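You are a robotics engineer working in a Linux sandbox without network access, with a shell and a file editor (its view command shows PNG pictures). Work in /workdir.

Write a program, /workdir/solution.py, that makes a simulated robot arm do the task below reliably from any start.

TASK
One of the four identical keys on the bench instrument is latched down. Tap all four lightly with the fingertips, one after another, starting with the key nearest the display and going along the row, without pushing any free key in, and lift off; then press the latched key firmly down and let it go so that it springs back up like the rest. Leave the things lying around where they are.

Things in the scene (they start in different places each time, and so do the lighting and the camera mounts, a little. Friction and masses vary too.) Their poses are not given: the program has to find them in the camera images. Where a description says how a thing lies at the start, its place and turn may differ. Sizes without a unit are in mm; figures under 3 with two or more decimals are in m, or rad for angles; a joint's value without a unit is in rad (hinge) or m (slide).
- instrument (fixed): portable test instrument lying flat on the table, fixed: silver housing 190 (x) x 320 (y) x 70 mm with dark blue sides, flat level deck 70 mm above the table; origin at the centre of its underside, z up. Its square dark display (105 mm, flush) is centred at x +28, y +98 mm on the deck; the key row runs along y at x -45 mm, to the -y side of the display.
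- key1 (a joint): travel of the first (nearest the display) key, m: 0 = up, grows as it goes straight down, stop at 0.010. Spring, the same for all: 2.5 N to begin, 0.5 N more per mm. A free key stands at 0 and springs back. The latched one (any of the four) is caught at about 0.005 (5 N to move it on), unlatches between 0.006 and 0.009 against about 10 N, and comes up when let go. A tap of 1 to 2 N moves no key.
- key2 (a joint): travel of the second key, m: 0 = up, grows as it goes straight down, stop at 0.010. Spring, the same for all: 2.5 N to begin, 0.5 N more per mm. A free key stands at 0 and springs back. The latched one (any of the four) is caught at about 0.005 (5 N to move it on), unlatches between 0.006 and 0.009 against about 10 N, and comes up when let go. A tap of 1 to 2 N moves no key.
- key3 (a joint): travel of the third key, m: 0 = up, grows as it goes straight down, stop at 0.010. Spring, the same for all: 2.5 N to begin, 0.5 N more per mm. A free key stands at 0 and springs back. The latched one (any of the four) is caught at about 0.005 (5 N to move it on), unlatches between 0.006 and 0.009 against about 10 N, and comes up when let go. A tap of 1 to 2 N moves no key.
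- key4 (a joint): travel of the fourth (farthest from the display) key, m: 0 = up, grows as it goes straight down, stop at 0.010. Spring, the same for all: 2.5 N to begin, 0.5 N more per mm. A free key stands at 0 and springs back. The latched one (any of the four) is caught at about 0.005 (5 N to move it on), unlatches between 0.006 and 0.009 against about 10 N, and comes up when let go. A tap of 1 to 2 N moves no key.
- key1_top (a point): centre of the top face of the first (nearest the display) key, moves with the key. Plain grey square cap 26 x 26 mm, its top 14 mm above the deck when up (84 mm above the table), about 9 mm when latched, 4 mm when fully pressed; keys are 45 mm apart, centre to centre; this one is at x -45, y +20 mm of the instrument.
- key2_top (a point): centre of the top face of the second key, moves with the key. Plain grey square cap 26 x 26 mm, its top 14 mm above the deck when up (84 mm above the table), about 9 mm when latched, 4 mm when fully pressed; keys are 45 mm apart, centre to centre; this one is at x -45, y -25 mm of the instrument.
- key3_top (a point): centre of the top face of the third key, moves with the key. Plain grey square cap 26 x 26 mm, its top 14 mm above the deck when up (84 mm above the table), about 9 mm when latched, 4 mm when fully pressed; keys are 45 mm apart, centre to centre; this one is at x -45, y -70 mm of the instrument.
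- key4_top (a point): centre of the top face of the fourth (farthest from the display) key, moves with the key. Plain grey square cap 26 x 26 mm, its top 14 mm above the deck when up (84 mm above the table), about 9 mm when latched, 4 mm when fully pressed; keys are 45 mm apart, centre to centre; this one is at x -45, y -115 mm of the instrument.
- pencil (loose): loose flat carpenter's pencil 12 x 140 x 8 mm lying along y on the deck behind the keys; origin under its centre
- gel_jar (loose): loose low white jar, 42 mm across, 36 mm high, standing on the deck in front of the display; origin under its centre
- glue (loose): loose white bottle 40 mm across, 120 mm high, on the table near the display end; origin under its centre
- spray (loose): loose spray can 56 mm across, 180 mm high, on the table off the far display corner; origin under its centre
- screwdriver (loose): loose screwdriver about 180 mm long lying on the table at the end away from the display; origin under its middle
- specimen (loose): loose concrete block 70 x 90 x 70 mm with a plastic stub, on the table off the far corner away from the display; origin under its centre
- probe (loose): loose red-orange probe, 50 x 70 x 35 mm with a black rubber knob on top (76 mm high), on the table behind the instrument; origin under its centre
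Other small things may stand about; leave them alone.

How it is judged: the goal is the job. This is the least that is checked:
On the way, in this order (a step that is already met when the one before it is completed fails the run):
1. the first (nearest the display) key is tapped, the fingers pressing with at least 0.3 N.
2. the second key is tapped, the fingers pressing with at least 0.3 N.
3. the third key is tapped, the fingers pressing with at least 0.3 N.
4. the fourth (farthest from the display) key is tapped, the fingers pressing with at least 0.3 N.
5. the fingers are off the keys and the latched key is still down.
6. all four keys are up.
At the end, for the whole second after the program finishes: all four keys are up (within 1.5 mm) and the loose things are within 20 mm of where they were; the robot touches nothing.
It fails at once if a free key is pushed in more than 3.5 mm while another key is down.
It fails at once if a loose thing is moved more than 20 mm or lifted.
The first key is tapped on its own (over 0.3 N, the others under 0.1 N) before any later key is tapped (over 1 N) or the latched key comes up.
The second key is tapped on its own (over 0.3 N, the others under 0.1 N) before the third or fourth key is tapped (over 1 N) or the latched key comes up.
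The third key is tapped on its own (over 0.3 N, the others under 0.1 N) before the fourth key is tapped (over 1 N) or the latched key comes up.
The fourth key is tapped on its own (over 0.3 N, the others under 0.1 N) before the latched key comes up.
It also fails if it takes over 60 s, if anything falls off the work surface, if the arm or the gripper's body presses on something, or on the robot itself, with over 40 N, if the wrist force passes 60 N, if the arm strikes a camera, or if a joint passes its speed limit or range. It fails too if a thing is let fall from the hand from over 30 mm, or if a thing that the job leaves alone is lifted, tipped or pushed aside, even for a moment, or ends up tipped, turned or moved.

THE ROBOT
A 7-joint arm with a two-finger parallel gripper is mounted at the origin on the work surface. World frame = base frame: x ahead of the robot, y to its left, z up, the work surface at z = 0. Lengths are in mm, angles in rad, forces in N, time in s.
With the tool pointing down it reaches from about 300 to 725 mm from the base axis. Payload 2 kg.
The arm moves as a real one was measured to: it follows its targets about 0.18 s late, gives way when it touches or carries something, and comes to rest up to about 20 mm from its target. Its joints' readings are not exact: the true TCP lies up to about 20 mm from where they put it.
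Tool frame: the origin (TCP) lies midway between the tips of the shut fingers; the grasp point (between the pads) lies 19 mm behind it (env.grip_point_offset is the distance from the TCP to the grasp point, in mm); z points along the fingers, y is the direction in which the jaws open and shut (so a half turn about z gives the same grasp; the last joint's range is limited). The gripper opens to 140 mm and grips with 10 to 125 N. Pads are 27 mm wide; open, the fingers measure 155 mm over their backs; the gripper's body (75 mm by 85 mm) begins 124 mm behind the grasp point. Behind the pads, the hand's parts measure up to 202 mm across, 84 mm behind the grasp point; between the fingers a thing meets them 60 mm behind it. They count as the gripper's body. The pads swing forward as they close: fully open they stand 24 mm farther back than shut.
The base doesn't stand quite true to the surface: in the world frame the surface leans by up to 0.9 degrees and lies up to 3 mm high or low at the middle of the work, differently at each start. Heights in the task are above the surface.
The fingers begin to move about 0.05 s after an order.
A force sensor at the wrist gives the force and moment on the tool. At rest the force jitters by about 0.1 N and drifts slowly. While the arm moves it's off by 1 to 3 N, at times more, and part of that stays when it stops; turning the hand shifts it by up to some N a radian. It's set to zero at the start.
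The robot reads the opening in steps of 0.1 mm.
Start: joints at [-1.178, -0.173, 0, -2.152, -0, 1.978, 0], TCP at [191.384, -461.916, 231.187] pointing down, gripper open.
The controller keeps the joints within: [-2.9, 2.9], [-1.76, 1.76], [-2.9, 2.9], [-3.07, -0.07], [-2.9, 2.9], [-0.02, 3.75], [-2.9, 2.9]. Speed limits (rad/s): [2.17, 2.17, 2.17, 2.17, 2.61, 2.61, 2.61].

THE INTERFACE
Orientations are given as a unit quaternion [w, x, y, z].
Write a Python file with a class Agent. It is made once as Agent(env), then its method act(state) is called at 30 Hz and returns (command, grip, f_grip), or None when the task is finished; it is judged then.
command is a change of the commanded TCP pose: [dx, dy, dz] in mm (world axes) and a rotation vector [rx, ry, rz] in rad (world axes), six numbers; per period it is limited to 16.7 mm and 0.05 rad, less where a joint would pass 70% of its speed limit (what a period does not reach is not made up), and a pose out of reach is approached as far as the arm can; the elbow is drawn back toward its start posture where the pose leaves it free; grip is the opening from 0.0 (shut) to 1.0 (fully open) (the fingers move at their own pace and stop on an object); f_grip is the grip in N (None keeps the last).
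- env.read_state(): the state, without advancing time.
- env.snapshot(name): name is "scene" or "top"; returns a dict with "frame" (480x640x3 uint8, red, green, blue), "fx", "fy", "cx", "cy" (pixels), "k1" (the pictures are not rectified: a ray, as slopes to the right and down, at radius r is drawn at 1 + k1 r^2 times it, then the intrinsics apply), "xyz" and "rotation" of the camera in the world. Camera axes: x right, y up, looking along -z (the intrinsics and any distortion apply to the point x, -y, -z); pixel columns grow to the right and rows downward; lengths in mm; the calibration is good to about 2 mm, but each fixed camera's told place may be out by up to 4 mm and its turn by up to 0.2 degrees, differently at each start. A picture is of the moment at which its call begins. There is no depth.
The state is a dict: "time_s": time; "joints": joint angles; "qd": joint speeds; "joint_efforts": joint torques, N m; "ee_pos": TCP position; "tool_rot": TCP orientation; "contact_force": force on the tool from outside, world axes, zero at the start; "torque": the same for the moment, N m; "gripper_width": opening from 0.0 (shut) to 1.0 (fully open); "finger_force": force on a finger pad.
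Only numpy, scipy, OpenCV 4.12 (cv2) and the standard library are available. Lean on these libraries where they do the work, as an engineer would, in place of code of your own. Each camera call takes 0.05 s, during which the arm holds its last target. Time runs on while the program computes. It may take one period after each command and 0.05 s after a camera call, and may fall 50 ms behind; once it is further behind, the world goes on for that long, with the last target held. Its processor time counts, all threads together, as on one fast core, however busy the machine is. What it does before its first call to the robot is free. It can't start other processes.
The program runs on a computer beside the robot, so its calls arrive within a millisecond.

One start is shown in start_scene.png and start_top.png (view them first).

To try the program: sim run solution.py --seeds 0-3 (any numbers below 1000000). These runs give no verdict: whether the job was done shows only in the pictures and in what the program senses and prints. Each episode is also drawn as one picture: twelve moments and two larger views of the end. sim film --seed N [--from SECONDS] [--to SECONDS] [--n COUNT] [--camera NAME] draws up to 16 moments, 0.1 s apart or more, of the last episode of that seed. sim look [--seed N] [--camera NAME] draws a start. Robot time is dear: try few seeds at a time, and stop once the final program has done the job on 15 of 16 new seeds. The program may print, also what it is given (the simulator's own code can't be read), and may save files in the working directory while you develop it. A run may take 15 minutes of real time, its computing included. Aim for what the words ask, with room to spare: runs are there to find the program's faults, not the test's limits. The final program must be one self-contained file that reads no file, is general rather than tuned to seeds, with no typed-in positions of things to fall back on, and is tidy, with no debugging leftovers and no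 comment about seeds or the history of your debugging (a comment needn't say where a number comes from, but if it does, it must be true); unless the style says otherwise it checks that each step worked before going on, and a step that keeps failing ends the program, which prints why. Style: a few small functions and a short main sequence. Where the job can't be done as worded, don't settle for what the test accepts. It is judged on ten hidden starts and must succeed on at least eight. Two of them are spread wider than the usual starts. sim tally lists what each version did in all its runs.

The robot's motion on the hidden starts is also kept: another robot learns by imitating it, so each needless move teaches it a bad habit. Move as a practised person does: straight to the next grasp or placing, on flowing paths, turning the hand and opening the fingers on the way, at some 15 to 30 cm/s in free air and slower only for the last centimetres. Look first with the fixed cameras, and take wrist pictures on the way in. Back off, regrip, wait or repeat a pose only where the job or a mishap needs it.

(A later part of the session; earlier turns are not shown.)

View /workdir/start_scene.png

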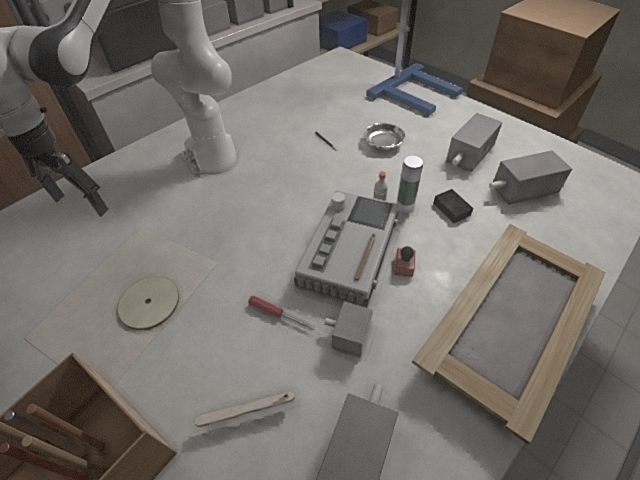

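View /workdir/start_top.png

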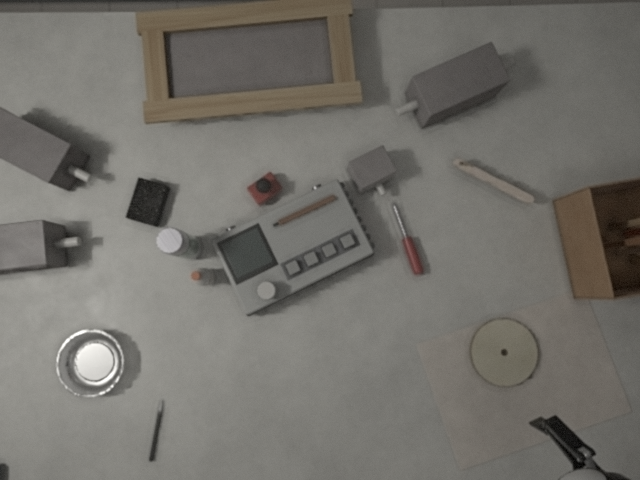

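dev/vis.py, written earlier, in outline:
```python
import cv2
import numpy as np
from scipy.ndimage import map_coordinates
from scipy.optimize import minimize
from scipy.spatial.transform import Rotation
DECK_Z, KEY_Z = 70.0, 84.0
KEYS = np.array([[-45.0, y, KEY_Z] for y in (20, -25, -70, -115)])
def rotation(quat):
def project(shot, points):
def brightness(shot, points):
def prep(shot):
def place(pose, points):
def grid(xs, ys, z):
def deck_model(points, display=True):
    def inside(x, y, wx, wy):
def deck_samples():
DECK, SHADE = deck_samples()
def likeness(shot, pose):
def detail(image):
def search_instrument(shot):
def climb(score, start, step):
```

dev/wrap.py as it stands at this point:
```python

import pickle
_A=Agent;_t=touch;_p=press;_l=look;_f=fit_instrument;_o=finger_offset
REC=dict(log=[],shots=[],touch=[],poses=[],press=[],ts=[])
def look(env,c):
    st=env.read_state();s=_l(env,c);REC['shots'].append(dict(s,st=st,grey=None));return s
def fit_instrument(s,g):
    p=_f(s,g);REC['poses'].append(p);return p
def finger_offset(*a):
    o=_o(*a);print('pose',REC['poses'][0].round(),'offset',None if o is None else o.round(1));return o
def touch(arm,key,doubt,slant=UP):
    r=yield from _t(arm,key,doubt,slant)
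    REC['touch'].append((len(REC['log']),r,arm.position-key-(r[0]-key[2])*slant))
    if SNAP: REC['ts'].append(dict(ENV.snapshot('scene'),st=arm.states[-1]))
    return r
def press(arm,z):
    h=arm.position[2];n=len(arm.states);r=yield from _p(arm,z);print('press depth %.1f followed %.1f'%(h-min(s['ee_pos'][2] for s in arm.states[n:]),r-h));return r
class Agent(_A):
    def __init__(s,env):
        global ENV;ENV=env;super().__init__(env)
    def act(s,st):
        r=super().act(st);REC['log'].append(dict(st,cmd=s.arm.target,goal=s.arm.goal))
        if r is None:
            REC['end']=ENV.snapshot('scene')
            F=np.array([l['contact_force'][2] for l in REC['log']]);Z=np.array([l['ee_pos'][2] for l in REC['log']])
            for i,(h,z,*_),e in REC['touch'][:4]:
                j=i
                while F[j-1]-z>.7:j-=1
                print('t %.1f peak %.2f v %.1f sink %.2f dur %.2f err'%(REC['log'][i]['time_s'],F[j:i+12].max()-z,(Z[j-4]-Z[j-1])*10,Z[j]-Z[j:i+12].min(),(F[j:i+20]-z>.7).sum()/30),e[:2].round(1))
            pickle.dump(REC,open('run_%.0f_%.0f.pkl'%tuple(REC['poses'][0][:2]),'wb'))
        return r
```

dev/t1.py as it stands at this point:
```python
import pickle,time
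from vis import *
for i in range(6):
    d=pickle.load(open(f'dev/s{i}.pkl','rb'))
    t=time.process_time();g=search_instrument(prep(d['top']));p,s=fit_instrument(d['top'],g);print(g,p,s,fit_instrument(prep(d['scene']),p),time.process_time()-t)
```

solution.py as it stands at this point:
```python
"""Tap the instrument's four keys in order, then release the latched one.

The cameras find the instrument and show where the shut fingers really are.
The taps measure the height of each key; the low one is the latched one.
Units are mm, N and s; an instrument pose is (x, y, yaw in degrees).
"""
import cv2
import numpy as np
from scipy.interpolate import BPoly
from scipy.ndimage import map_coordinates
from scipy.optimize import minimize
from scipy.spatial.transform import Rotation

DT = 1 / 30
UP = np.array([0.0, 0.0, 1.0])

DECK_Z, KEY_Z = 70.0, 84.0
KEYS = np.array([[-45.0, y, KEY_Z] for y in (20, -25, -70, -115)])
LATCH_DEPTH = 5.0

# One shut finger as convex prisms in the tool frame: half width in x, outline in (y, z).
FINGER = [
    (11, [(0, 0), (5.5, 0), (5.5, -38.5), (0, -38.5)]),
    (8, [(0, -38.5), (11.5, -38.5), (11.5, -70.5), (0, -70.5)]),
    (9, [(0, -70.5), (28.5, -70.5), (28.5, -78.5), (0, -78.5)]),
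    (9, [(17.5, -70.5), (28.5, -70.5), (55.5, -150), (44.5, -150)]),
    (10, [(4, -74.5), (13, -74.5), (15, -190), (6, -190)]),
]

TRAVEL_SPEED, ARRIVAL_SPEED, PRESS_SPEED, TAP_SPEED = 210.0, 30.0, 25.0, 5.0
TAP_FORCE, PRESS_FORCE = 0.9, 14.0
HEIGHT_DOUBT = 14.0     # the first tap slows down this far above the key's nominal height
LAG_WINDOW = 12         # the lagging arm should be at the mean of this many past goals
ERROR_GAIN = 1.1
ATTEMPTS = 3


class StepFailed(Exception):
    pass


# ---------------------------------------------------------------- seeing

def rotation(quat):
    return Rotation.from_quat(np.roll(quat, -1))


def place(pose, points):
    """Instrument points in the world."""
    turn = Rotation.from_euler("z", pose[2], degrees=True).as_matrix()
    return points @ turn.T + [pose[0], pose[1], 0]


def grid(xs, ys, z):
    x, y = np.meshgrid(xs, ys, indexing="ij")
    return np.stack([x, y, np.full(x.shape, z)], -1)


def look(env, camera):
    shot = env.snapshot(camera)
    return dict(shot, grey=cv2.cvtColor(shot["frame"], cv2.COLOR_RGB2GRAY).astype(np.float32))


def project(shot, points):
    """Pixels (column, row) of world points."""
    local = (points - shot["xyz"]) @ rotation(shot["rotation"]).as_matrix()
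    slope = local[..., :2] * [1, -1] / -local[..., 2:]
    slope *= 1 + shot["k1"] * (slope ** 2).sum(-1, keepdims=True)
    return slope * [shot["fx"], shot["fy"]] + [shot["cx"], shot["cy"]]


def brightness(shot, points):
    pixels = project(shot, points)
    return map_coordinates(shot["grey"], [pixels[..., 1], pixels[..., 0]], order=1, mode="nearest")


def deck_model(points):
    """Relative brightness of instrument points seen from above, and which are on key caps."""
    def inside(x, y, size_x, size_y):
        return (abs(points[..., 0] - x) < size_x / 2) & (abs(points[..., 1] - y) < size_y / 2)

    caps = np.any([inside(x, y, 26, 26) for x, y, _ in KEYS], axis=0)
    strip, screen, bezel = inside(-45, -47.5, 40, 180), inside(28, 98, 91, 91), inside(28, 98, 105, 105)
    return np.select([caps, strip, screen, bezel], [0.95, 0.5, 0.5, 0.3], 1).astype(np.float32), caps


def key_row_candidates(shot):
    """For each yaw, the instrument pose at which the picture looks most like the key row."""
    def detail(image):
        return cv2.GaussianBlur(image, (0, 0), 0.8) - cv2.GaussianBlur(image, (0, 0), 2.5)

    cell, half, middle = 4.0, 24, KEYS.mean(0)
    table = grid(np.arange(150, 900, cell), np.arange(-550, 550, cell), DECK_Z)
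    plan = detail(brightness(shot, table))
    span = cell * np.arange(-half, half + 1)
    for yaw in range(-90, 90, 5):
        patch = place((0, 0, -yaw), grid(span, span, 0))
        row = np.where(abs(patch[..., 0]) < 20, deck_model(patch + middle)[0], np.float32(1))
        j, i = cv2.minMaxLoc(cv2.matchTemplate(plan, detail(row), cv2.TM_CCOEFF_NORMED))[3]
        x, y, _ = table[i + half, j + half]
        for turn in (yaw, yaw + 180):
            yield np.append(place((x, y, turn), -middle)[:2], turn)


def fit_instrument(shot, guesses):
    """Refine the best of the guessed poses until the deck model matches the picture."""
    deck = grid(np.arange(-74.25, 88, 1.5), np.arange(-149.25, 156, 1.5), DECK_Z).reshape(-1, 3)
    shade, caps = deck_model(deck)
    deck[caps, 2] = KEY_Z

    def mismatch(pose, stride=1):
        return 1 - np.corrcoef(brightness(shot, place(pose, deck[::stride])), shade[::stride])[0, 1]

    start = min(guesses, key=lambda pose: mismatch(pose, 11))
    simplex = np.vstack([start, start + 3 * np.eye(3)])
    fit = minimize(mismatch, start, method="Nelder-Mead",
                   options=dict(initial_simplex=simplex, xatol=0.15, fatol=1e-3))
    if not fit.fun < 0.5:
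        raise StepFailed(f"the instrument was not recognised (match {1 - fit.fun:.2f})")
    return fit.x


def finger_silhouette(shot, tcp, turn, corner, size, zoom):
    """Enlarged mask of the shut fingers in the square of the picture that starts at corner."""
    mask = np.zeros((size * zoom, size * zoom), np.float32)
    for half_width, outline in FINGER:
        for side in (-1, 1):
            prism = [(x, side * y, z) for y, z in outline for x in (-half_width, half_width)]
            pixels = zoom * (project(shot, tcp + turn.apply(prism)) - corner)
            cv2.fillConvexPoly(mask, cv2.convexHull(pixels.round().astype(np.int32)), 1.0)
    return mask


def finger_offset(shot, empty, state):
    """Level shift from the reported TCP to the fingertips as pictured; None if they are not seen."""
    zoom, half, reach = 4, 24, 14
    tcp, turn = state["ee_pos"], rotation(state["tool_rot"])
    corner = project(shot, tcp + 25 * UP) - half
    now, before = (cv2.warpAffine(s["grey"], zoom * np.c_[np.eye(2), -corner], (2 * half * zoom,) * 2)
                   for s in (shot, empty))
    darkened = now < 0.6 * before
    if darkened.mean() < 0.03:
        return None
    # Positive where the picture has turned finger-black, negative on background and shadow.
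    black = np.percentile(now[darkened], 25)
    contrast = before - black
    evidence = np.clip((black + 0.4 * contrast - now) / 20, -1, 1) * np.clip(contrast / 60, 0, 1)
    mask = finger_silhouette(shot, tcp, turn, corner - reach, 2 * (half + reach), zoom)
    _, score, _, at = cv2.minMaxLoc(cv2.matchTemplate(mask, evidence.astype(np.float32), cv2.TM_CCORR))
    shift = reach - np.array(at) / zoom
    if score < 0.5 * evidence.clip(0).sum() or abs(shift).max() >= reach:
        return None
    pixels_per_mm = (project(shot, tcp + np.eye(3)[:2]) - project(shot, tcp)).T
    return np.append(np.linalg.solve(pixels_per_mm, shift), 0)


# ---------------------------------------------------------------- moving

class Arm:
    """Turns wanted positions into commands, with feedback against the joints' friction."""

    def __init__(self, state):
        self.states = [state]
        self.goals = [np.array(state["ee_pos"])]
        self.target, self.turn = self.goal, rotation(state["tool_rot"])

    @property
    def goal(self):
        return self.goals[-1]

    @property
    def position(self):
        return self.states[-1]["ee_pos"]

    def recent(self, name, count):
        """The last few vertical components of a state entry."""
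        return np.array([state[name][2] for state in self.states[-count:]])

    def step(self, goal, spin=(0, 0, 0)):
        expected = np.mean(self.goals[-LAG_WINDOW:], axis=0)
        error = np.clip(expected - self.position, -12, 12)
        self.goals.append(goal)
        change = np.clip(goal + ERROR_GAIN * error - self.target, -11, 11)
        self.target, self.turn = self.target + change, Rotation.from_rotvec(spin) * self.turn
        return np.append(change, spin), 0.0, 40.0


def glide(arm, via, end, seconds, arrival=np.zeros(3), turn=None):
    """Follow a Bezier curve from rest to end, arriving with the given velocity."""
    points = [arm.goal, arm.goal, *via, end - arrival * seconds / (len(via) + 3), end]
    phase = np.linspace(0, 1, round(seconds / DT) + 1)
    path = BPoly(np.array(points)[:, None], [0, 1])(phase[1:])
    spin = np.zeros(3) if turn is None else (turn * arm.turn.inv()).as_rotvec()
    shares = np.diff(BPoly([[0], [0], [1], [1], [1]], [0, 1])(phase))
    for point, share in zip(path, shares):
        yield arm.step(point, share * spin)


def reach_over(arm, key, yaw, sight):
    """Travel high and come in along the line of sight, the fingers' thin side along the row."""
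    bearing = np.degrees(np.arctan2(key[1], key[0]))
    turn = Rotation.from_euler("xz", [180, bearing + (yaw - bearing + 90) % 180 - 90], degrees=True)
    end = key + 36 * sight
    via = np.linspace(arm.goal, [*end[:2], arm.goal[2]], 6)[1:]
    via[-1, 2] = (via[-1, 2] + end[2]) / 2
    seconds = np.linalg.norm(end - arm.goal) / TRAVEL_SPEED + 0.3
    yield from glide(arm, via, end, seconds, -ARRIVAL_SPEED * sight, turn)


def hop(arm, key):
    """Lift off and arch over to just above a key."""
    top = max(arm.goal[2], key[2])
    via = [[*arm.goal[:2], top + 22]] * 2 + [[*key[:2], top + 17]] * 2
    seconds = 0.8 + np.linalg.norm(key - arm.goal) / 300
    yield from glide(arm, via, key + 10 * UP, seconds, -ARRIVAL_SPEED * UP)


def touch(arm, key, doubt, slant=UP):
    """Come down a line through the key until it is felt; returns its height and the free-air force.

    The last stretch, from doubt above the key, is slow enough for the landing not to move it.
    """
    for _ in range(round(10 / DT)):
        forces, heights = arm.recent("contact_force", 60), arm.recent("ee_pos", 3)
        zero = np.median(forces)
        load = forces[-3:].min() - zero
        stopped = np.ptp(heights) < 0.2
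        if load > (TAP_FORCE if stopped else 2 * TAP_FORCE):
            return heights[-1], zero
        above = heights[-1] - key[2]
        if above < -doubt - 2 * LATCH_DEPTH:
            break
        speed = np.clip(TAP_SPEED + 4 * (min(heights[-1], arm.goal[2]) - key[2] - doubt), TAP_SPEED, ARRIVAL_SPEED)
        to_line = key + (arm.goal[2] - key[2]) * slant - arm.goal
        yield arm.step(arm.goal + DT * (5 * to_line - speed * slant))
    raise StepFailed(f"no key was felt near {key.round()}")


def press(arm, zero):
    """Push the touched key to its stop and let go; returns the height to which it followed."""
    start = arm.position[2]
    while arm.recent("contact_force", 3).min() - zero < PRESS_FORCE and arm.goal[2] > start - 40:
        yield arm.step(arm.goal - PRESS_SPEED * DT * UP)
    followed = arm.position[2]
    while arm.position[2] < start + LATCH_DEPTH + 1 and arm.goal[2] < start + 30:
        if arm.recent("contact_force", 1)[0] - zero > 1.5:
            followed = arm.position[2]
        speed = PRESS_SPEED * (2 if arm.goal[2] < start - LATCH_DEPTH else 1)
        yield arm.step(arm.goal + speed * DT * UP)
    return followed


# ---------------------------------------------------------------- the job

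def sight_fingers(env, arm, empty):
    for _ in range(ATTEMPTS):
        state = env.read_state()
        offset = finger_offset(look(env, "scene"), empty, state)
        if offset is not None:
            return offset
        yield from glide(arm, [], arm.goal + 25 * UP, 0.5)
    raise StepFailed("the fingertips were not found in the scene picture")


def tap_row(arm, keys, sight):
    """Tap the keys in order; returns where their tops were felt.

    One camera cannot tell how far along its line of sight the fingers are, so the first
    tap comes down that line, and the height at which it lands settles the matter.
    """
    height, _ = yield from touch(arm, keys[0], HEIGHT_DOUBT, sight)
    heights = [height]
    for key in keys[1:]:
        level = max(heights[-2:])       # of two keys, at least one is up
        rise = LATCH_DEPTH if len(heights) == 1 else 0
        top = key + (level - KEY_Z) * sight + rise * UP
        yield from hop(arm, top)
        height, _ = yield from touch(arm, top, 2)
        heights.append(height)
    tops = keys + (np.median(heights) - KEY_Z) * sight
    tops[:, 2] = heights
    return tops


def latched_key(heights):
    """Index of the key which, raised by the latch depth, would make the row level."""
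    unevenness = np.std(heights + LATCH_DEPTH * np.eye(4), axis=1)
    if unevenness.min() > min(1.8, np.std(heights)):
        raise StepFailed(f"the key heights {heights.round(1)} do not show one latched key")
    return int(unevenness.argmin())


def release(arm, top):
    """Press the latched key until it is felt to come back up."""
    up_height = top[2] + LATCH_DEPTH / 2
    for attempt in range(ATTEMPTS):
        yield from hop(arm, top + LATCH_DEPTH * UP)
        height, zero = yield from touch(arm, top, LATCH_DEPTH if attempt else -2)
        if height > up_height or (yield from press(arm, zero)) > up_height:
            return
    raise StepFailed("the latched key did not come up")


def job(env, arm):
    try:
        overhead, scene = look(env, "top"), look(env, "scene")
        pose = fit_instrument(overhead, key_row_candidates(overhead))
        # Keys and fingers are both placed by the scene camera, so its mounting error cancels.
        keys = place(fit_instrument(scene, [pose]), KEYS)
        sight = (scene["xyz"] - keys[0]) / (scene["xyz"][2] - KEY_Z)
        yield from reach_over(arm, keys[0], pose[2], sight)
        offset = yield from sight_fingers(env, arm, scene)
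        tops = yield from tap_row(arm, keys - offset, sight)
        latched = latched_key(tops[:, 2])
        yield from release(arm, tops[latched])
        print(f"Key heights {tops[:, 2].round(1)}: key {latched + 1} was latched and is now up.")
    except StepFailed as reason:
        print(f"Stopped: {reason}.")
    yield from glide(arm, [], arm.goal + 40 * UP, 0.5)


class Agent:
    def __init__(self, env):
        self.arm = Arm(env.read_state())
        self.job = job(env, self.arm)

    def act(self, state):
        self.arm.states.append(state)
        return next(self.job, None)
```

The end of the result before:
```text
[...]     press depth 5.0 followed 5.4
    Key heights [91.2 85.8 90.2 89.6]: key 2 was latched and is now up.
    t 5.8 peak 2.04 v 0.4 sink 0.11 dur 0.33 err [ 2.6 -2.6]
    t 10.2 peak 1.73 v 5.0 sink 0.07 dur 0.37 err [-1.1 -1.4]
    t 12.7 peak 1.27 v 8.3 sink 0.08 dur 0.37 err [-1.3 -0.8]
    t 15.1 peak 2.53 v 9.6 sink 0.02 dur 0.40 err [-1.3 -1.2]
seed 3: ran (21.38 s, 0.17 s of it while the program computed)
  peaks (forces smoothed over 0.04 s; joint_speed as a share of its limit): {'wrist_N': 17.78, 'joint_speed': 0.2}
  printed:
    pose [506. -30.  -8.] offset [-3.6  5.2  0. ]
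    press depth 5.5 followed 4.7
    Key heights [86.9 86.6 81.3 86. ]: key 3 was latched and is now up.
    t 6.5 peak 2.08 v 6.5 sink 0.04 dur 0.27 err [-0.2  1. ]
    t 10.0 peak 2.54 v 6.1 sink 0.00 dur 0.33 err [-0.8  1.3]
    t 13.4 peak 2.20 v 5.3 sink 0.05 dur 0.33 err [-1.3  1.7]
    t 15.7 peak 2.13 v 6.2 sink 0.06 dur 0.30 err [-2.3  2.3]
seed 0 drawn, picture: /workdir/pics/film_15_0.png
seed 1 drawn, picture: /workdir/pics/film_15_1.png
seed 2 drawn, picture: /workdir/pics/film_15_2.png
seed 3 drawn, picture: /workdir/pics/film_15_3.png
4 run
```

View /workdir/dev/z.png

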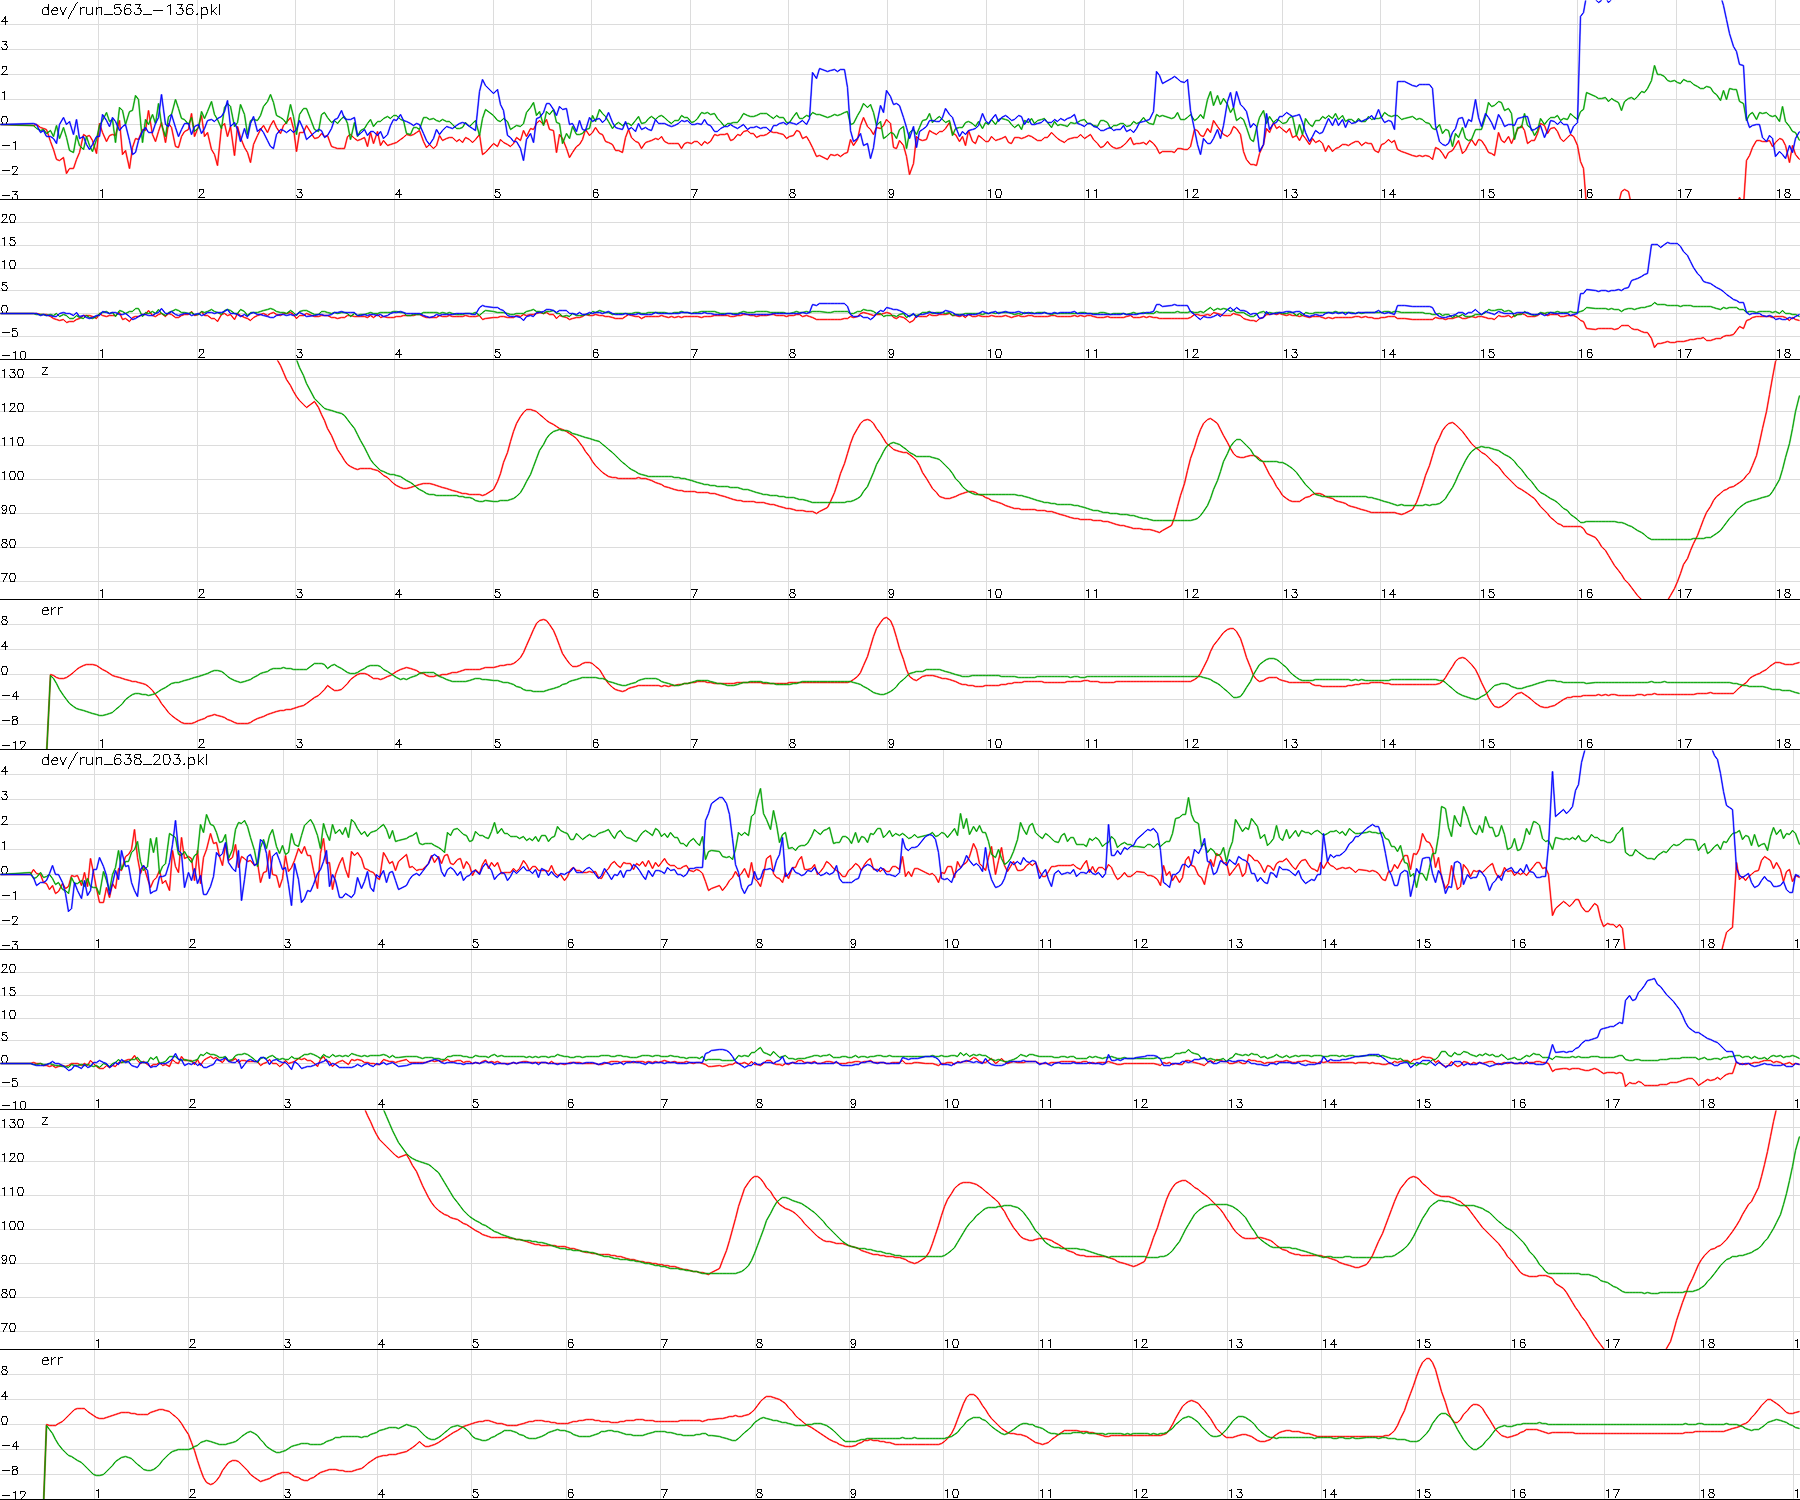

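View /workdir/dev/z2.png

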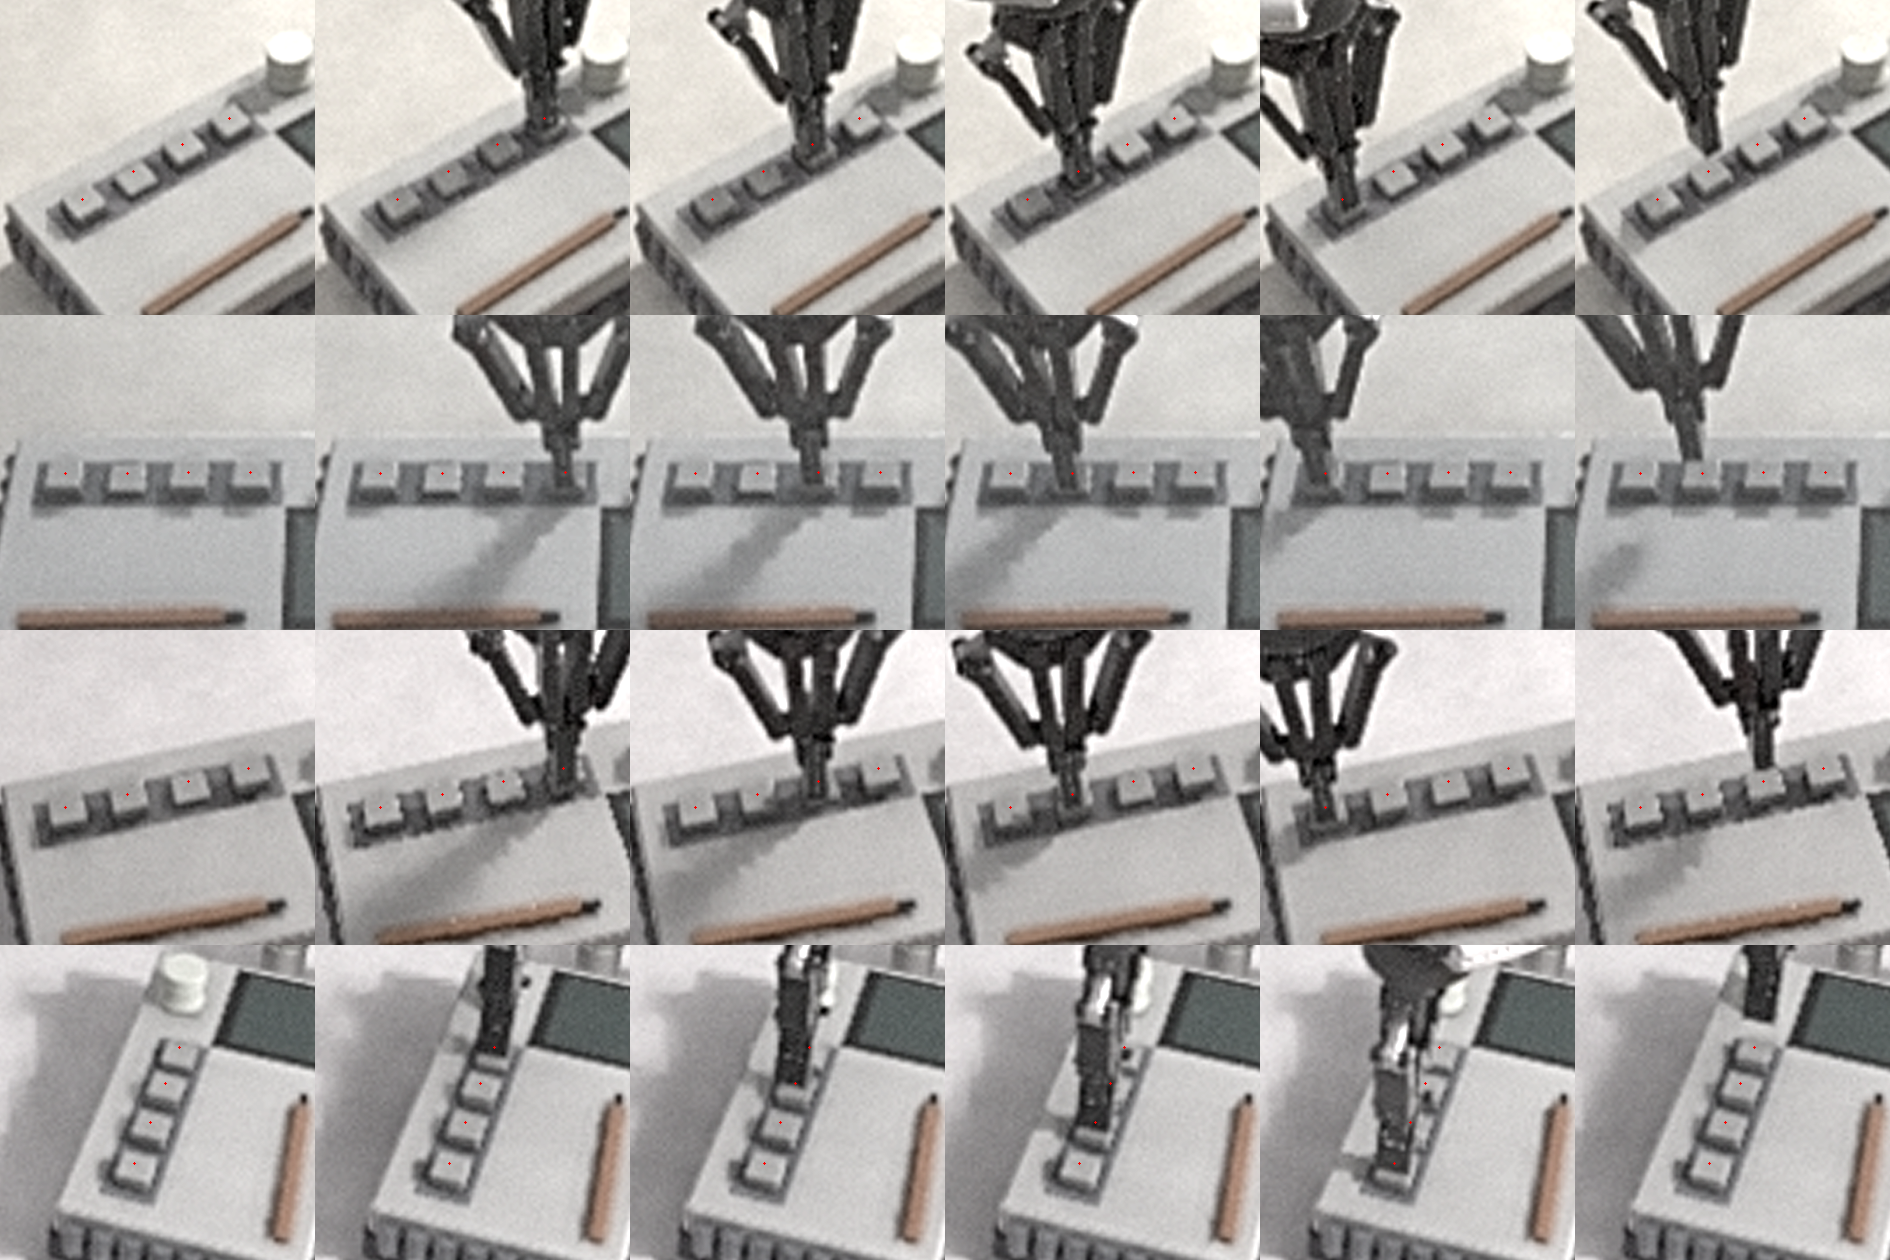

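```bash
cd /workdir; python3 - <<'E'
s=open('solution.py').read()
def rep(a,b):
    global s
    assert a in s,a
    s=s.replace(a,b)
rep('''    def mismatch(pose, stride=1):
        return 1 - np.corrcoef(brightness(shot, place(pose, deck[::stride])), shade[::stride])[0, 1]

    start = min(guesses, key=lambda pose: mismatch(pose, 11))
''','''    def mismatch(pose, used):
        return 1 - np.corrcoef(brightness(shot, place(pose, deck[used])), shade[used])[0, 1]

    start = min(guesses, key=lambda pose: mismatch(pose, np.s_[::11]))
    sight = place((0, 0, -start[2]), line_of_sight(shot, place(start, KEYS.mean(0))))
    visible = caps | ~deck_model(deck + (KEY_Z - DECK_Z) * sight)[1]
''')
rep('minimize(mismatch, start, method','minimize(mismatch, start, args=(visible,), method')
rep('''def brightness(''','''def line_of_sight(shot, point):
    """Direction from a point to the camera, scaled to rise by 1."""
    ray = shot["xyz"] - point
    return ray / ray[2]


def brightness(''')
rep('(scene["xyz"] - keys[0]) / (scene["xyz"][2] - KEY_Z)','line_of_sight(scene, keys[0])')
a=s.index('def touch');b=s.index('def press')
s=s[:a]+'''def touch(arm, key, highest, lowest=-11, slant=UP):
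    """Come down a line through the key until it is felt; returns its height and the free-air force.

    From highest to lowest (heights relative to key) the pace is too slow to knock a key in.
    """
    for _ in range(round(12 / DT)):
        forces, heights = arm.recent("contact_force", 60), arm.recent("ee_pos", 3)
        zero, above = np.median(forces), heights[-1] - key[2]
        # A moving arm disturbs the sensor, so a light force counts only with the fingers halted.
        halted = above < highest + 3 and np.ptp(heights) < 0.25
        if forces[-3:].min() - zero > (TAP_FORCE if halted else SURE_FORCE):
            return heights[-1], zero
        if above < lowest:
            break
        gap = min(above, arm.goal[2] - key[2]) - highest
        speed = np.clip(TAP_SPEED + 4 * gap, TAP_SPEED, ARRIVAL_SPEED)
        to_line = key + (arm.goal[2] - key[2]) * slant - arm.goal
        yield arm.step(arm.goal + DT * (5 * to_line - speed * slant))
    raise StepFailed(f"no key was felt near {key.round()}")


'''+s[b:]
rep('''TAP_FORCE, PRESS_FORCE = 0.9, 14.0
HEIGHT_DOUBT = 14.0     # the first tap slows down this far above the key's nominal height
''','TAP_FORCE, SURE_FORCE, PRESS_FORCE = 0.9, 2.2, 14.0\n')
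rep('keys[0], HEIGHT_DOUBT, sight)','keys[0], highest=14, lowest=-28, slant=sight)')
rep('''        level = max(heights[-2:])       # of two keys, at least one is up
        rise = LATCH_DEPTH if len(heights) == 1 else 0
        top = key + (level - KEY_Z) * sight + rise * UP
        yield from hop(arm, top)
        height, _ = yield from touch(arm, top, 2)
''','''        # Of two tapped keys one at least is up; the first alone may be the latched one.
        top = key + (max(heights[-2:]) - KEY_Z) * sight
        rise = LATCH_DEPTH if len(heights) == 1 else 0
        yield from hop(arm, top + rise * UP)
        height, _ = yield from touch(arm, top, highest=rise + 2)
''')
rep('''        height, zero = yield from touch(arm, top, LATCH_DEPTH if attempt else -2)
        if height > up_height or (yield from press(arm, zero)) > up_height:
            return
''','''        height, zero = yield from touch(arm, top, highest=LATCH_DEPTH + 2 if attempt else -2)
        if attempt == 0 or height < up_height:
            height = yield from press(arm, top[2], zero)
        if height > up_height:
            return
''')
rep('''def press(arm, zero):
    """Push the touched key to its stop and let go; returns the height to which it followed."""
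    start = arm.position[2]
''','''def press(arm, start, zero):
    """Push the key from height start to its stop and let go; returns how high it followed."""
''')
open('solution.py','w').write(s)
s=open('dev/wrap.py').read()
rep('def touch(arm,key,doubt,slant=UP)','def touch(arm,key,highest,lowest=-11,slant=UP)');rep('_t(arm,key,doubt,slant)','_t(arm,key,highest,lowest,slant)')
rep('def press(arm,z)','def press(arm,h,z)');rep('h=arm.position[2];','');rep('_p(arm,z)','_p(arm,h,z)')
open('dev/wrap.py','w').write(s)
E
cat > dev/t6.py <<'E'
import sys,pickle,glob;sys.path.insert(0,'.')
from solution import *
from vis import prep
r=[]
for i in range(6):
    d=pickle.load(open(f'dev/s{i}.pkl','rb'));t,s=prep(d['top']),prep(d['scene']);p=fit_instrument(t,key_row_candidates(t));ps=fit_instrument(s,[p]);print(p.round(1),ps.round(1))
    c=project(s,place(ps,KEYS.mean(0)));z=7;o=c-42
    im=cv2.convertScaleAbs(cv2.warpAffine(s['frame'][...,::-1],z*np.c_[np.eye(2),-o],(588,588),flags=cv2.INTER_CUBIC),alpha=1.5)
    for k in KEYS:cv2.polylines(im,[((project(s,place(ps,k+13*np.array([[1,1,0],[1,-1,0],[-1,-1,0],[-1,1,0]])))-o)*z).round().astype(np.int32)],True,(0,0,255))
    r.append(im)
cv2.imwrite('dev/z.png',np.vstack([np.hstack(r[:3]),np.hstack(r[3:])]))
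for f in glob.glob('dev/run_*'):
    L=pickle.load(open(f,'rb'))['log'];P=np.array([l['ee_pos'] for l in L]);t=np.array([l['time_s'] for l in L]);print((np.linalg.norm(np.diff(P,axis=0),axis=1)/np.diff(t))[:135:9].round())
E
python3 dev/t6.py
```

View /workdir/dev/z.png

```text
[ 562.6 -135.6  -46.1] [ 552.7 -134.   -46.1]
[638.  202.6  23.2] [642.  195.2  23.2]
[619.  -70.8 -31.3] [613.8 -69.5 -30.7]
[506.3 -29.6  -8.1] [508.6 -30.6  -7.4]
[543.3 126.4  -7.9] [538.  131.9  -7.7]
[503.1 140.7   6.5] [501.  140.4   7.2]
[  0.  77. 203. 265. 267. 273. 263. 212. 161.  87.  17.  61.   6.  23.
   2.]
[  0.  78. 190. 275. 275. 278. 260. 227. 169.  98.  24.  59.  20.  20.
   2.]
[  0.  59. 158. 253. 262. 290. 279. 299. 250. 246. 197. 152.  92.  54.
  33.]
[  0.  72. 192. 261. 273. 272. 288. 233. 212. 143.  91.  11.  67.   6.
  26.]
```

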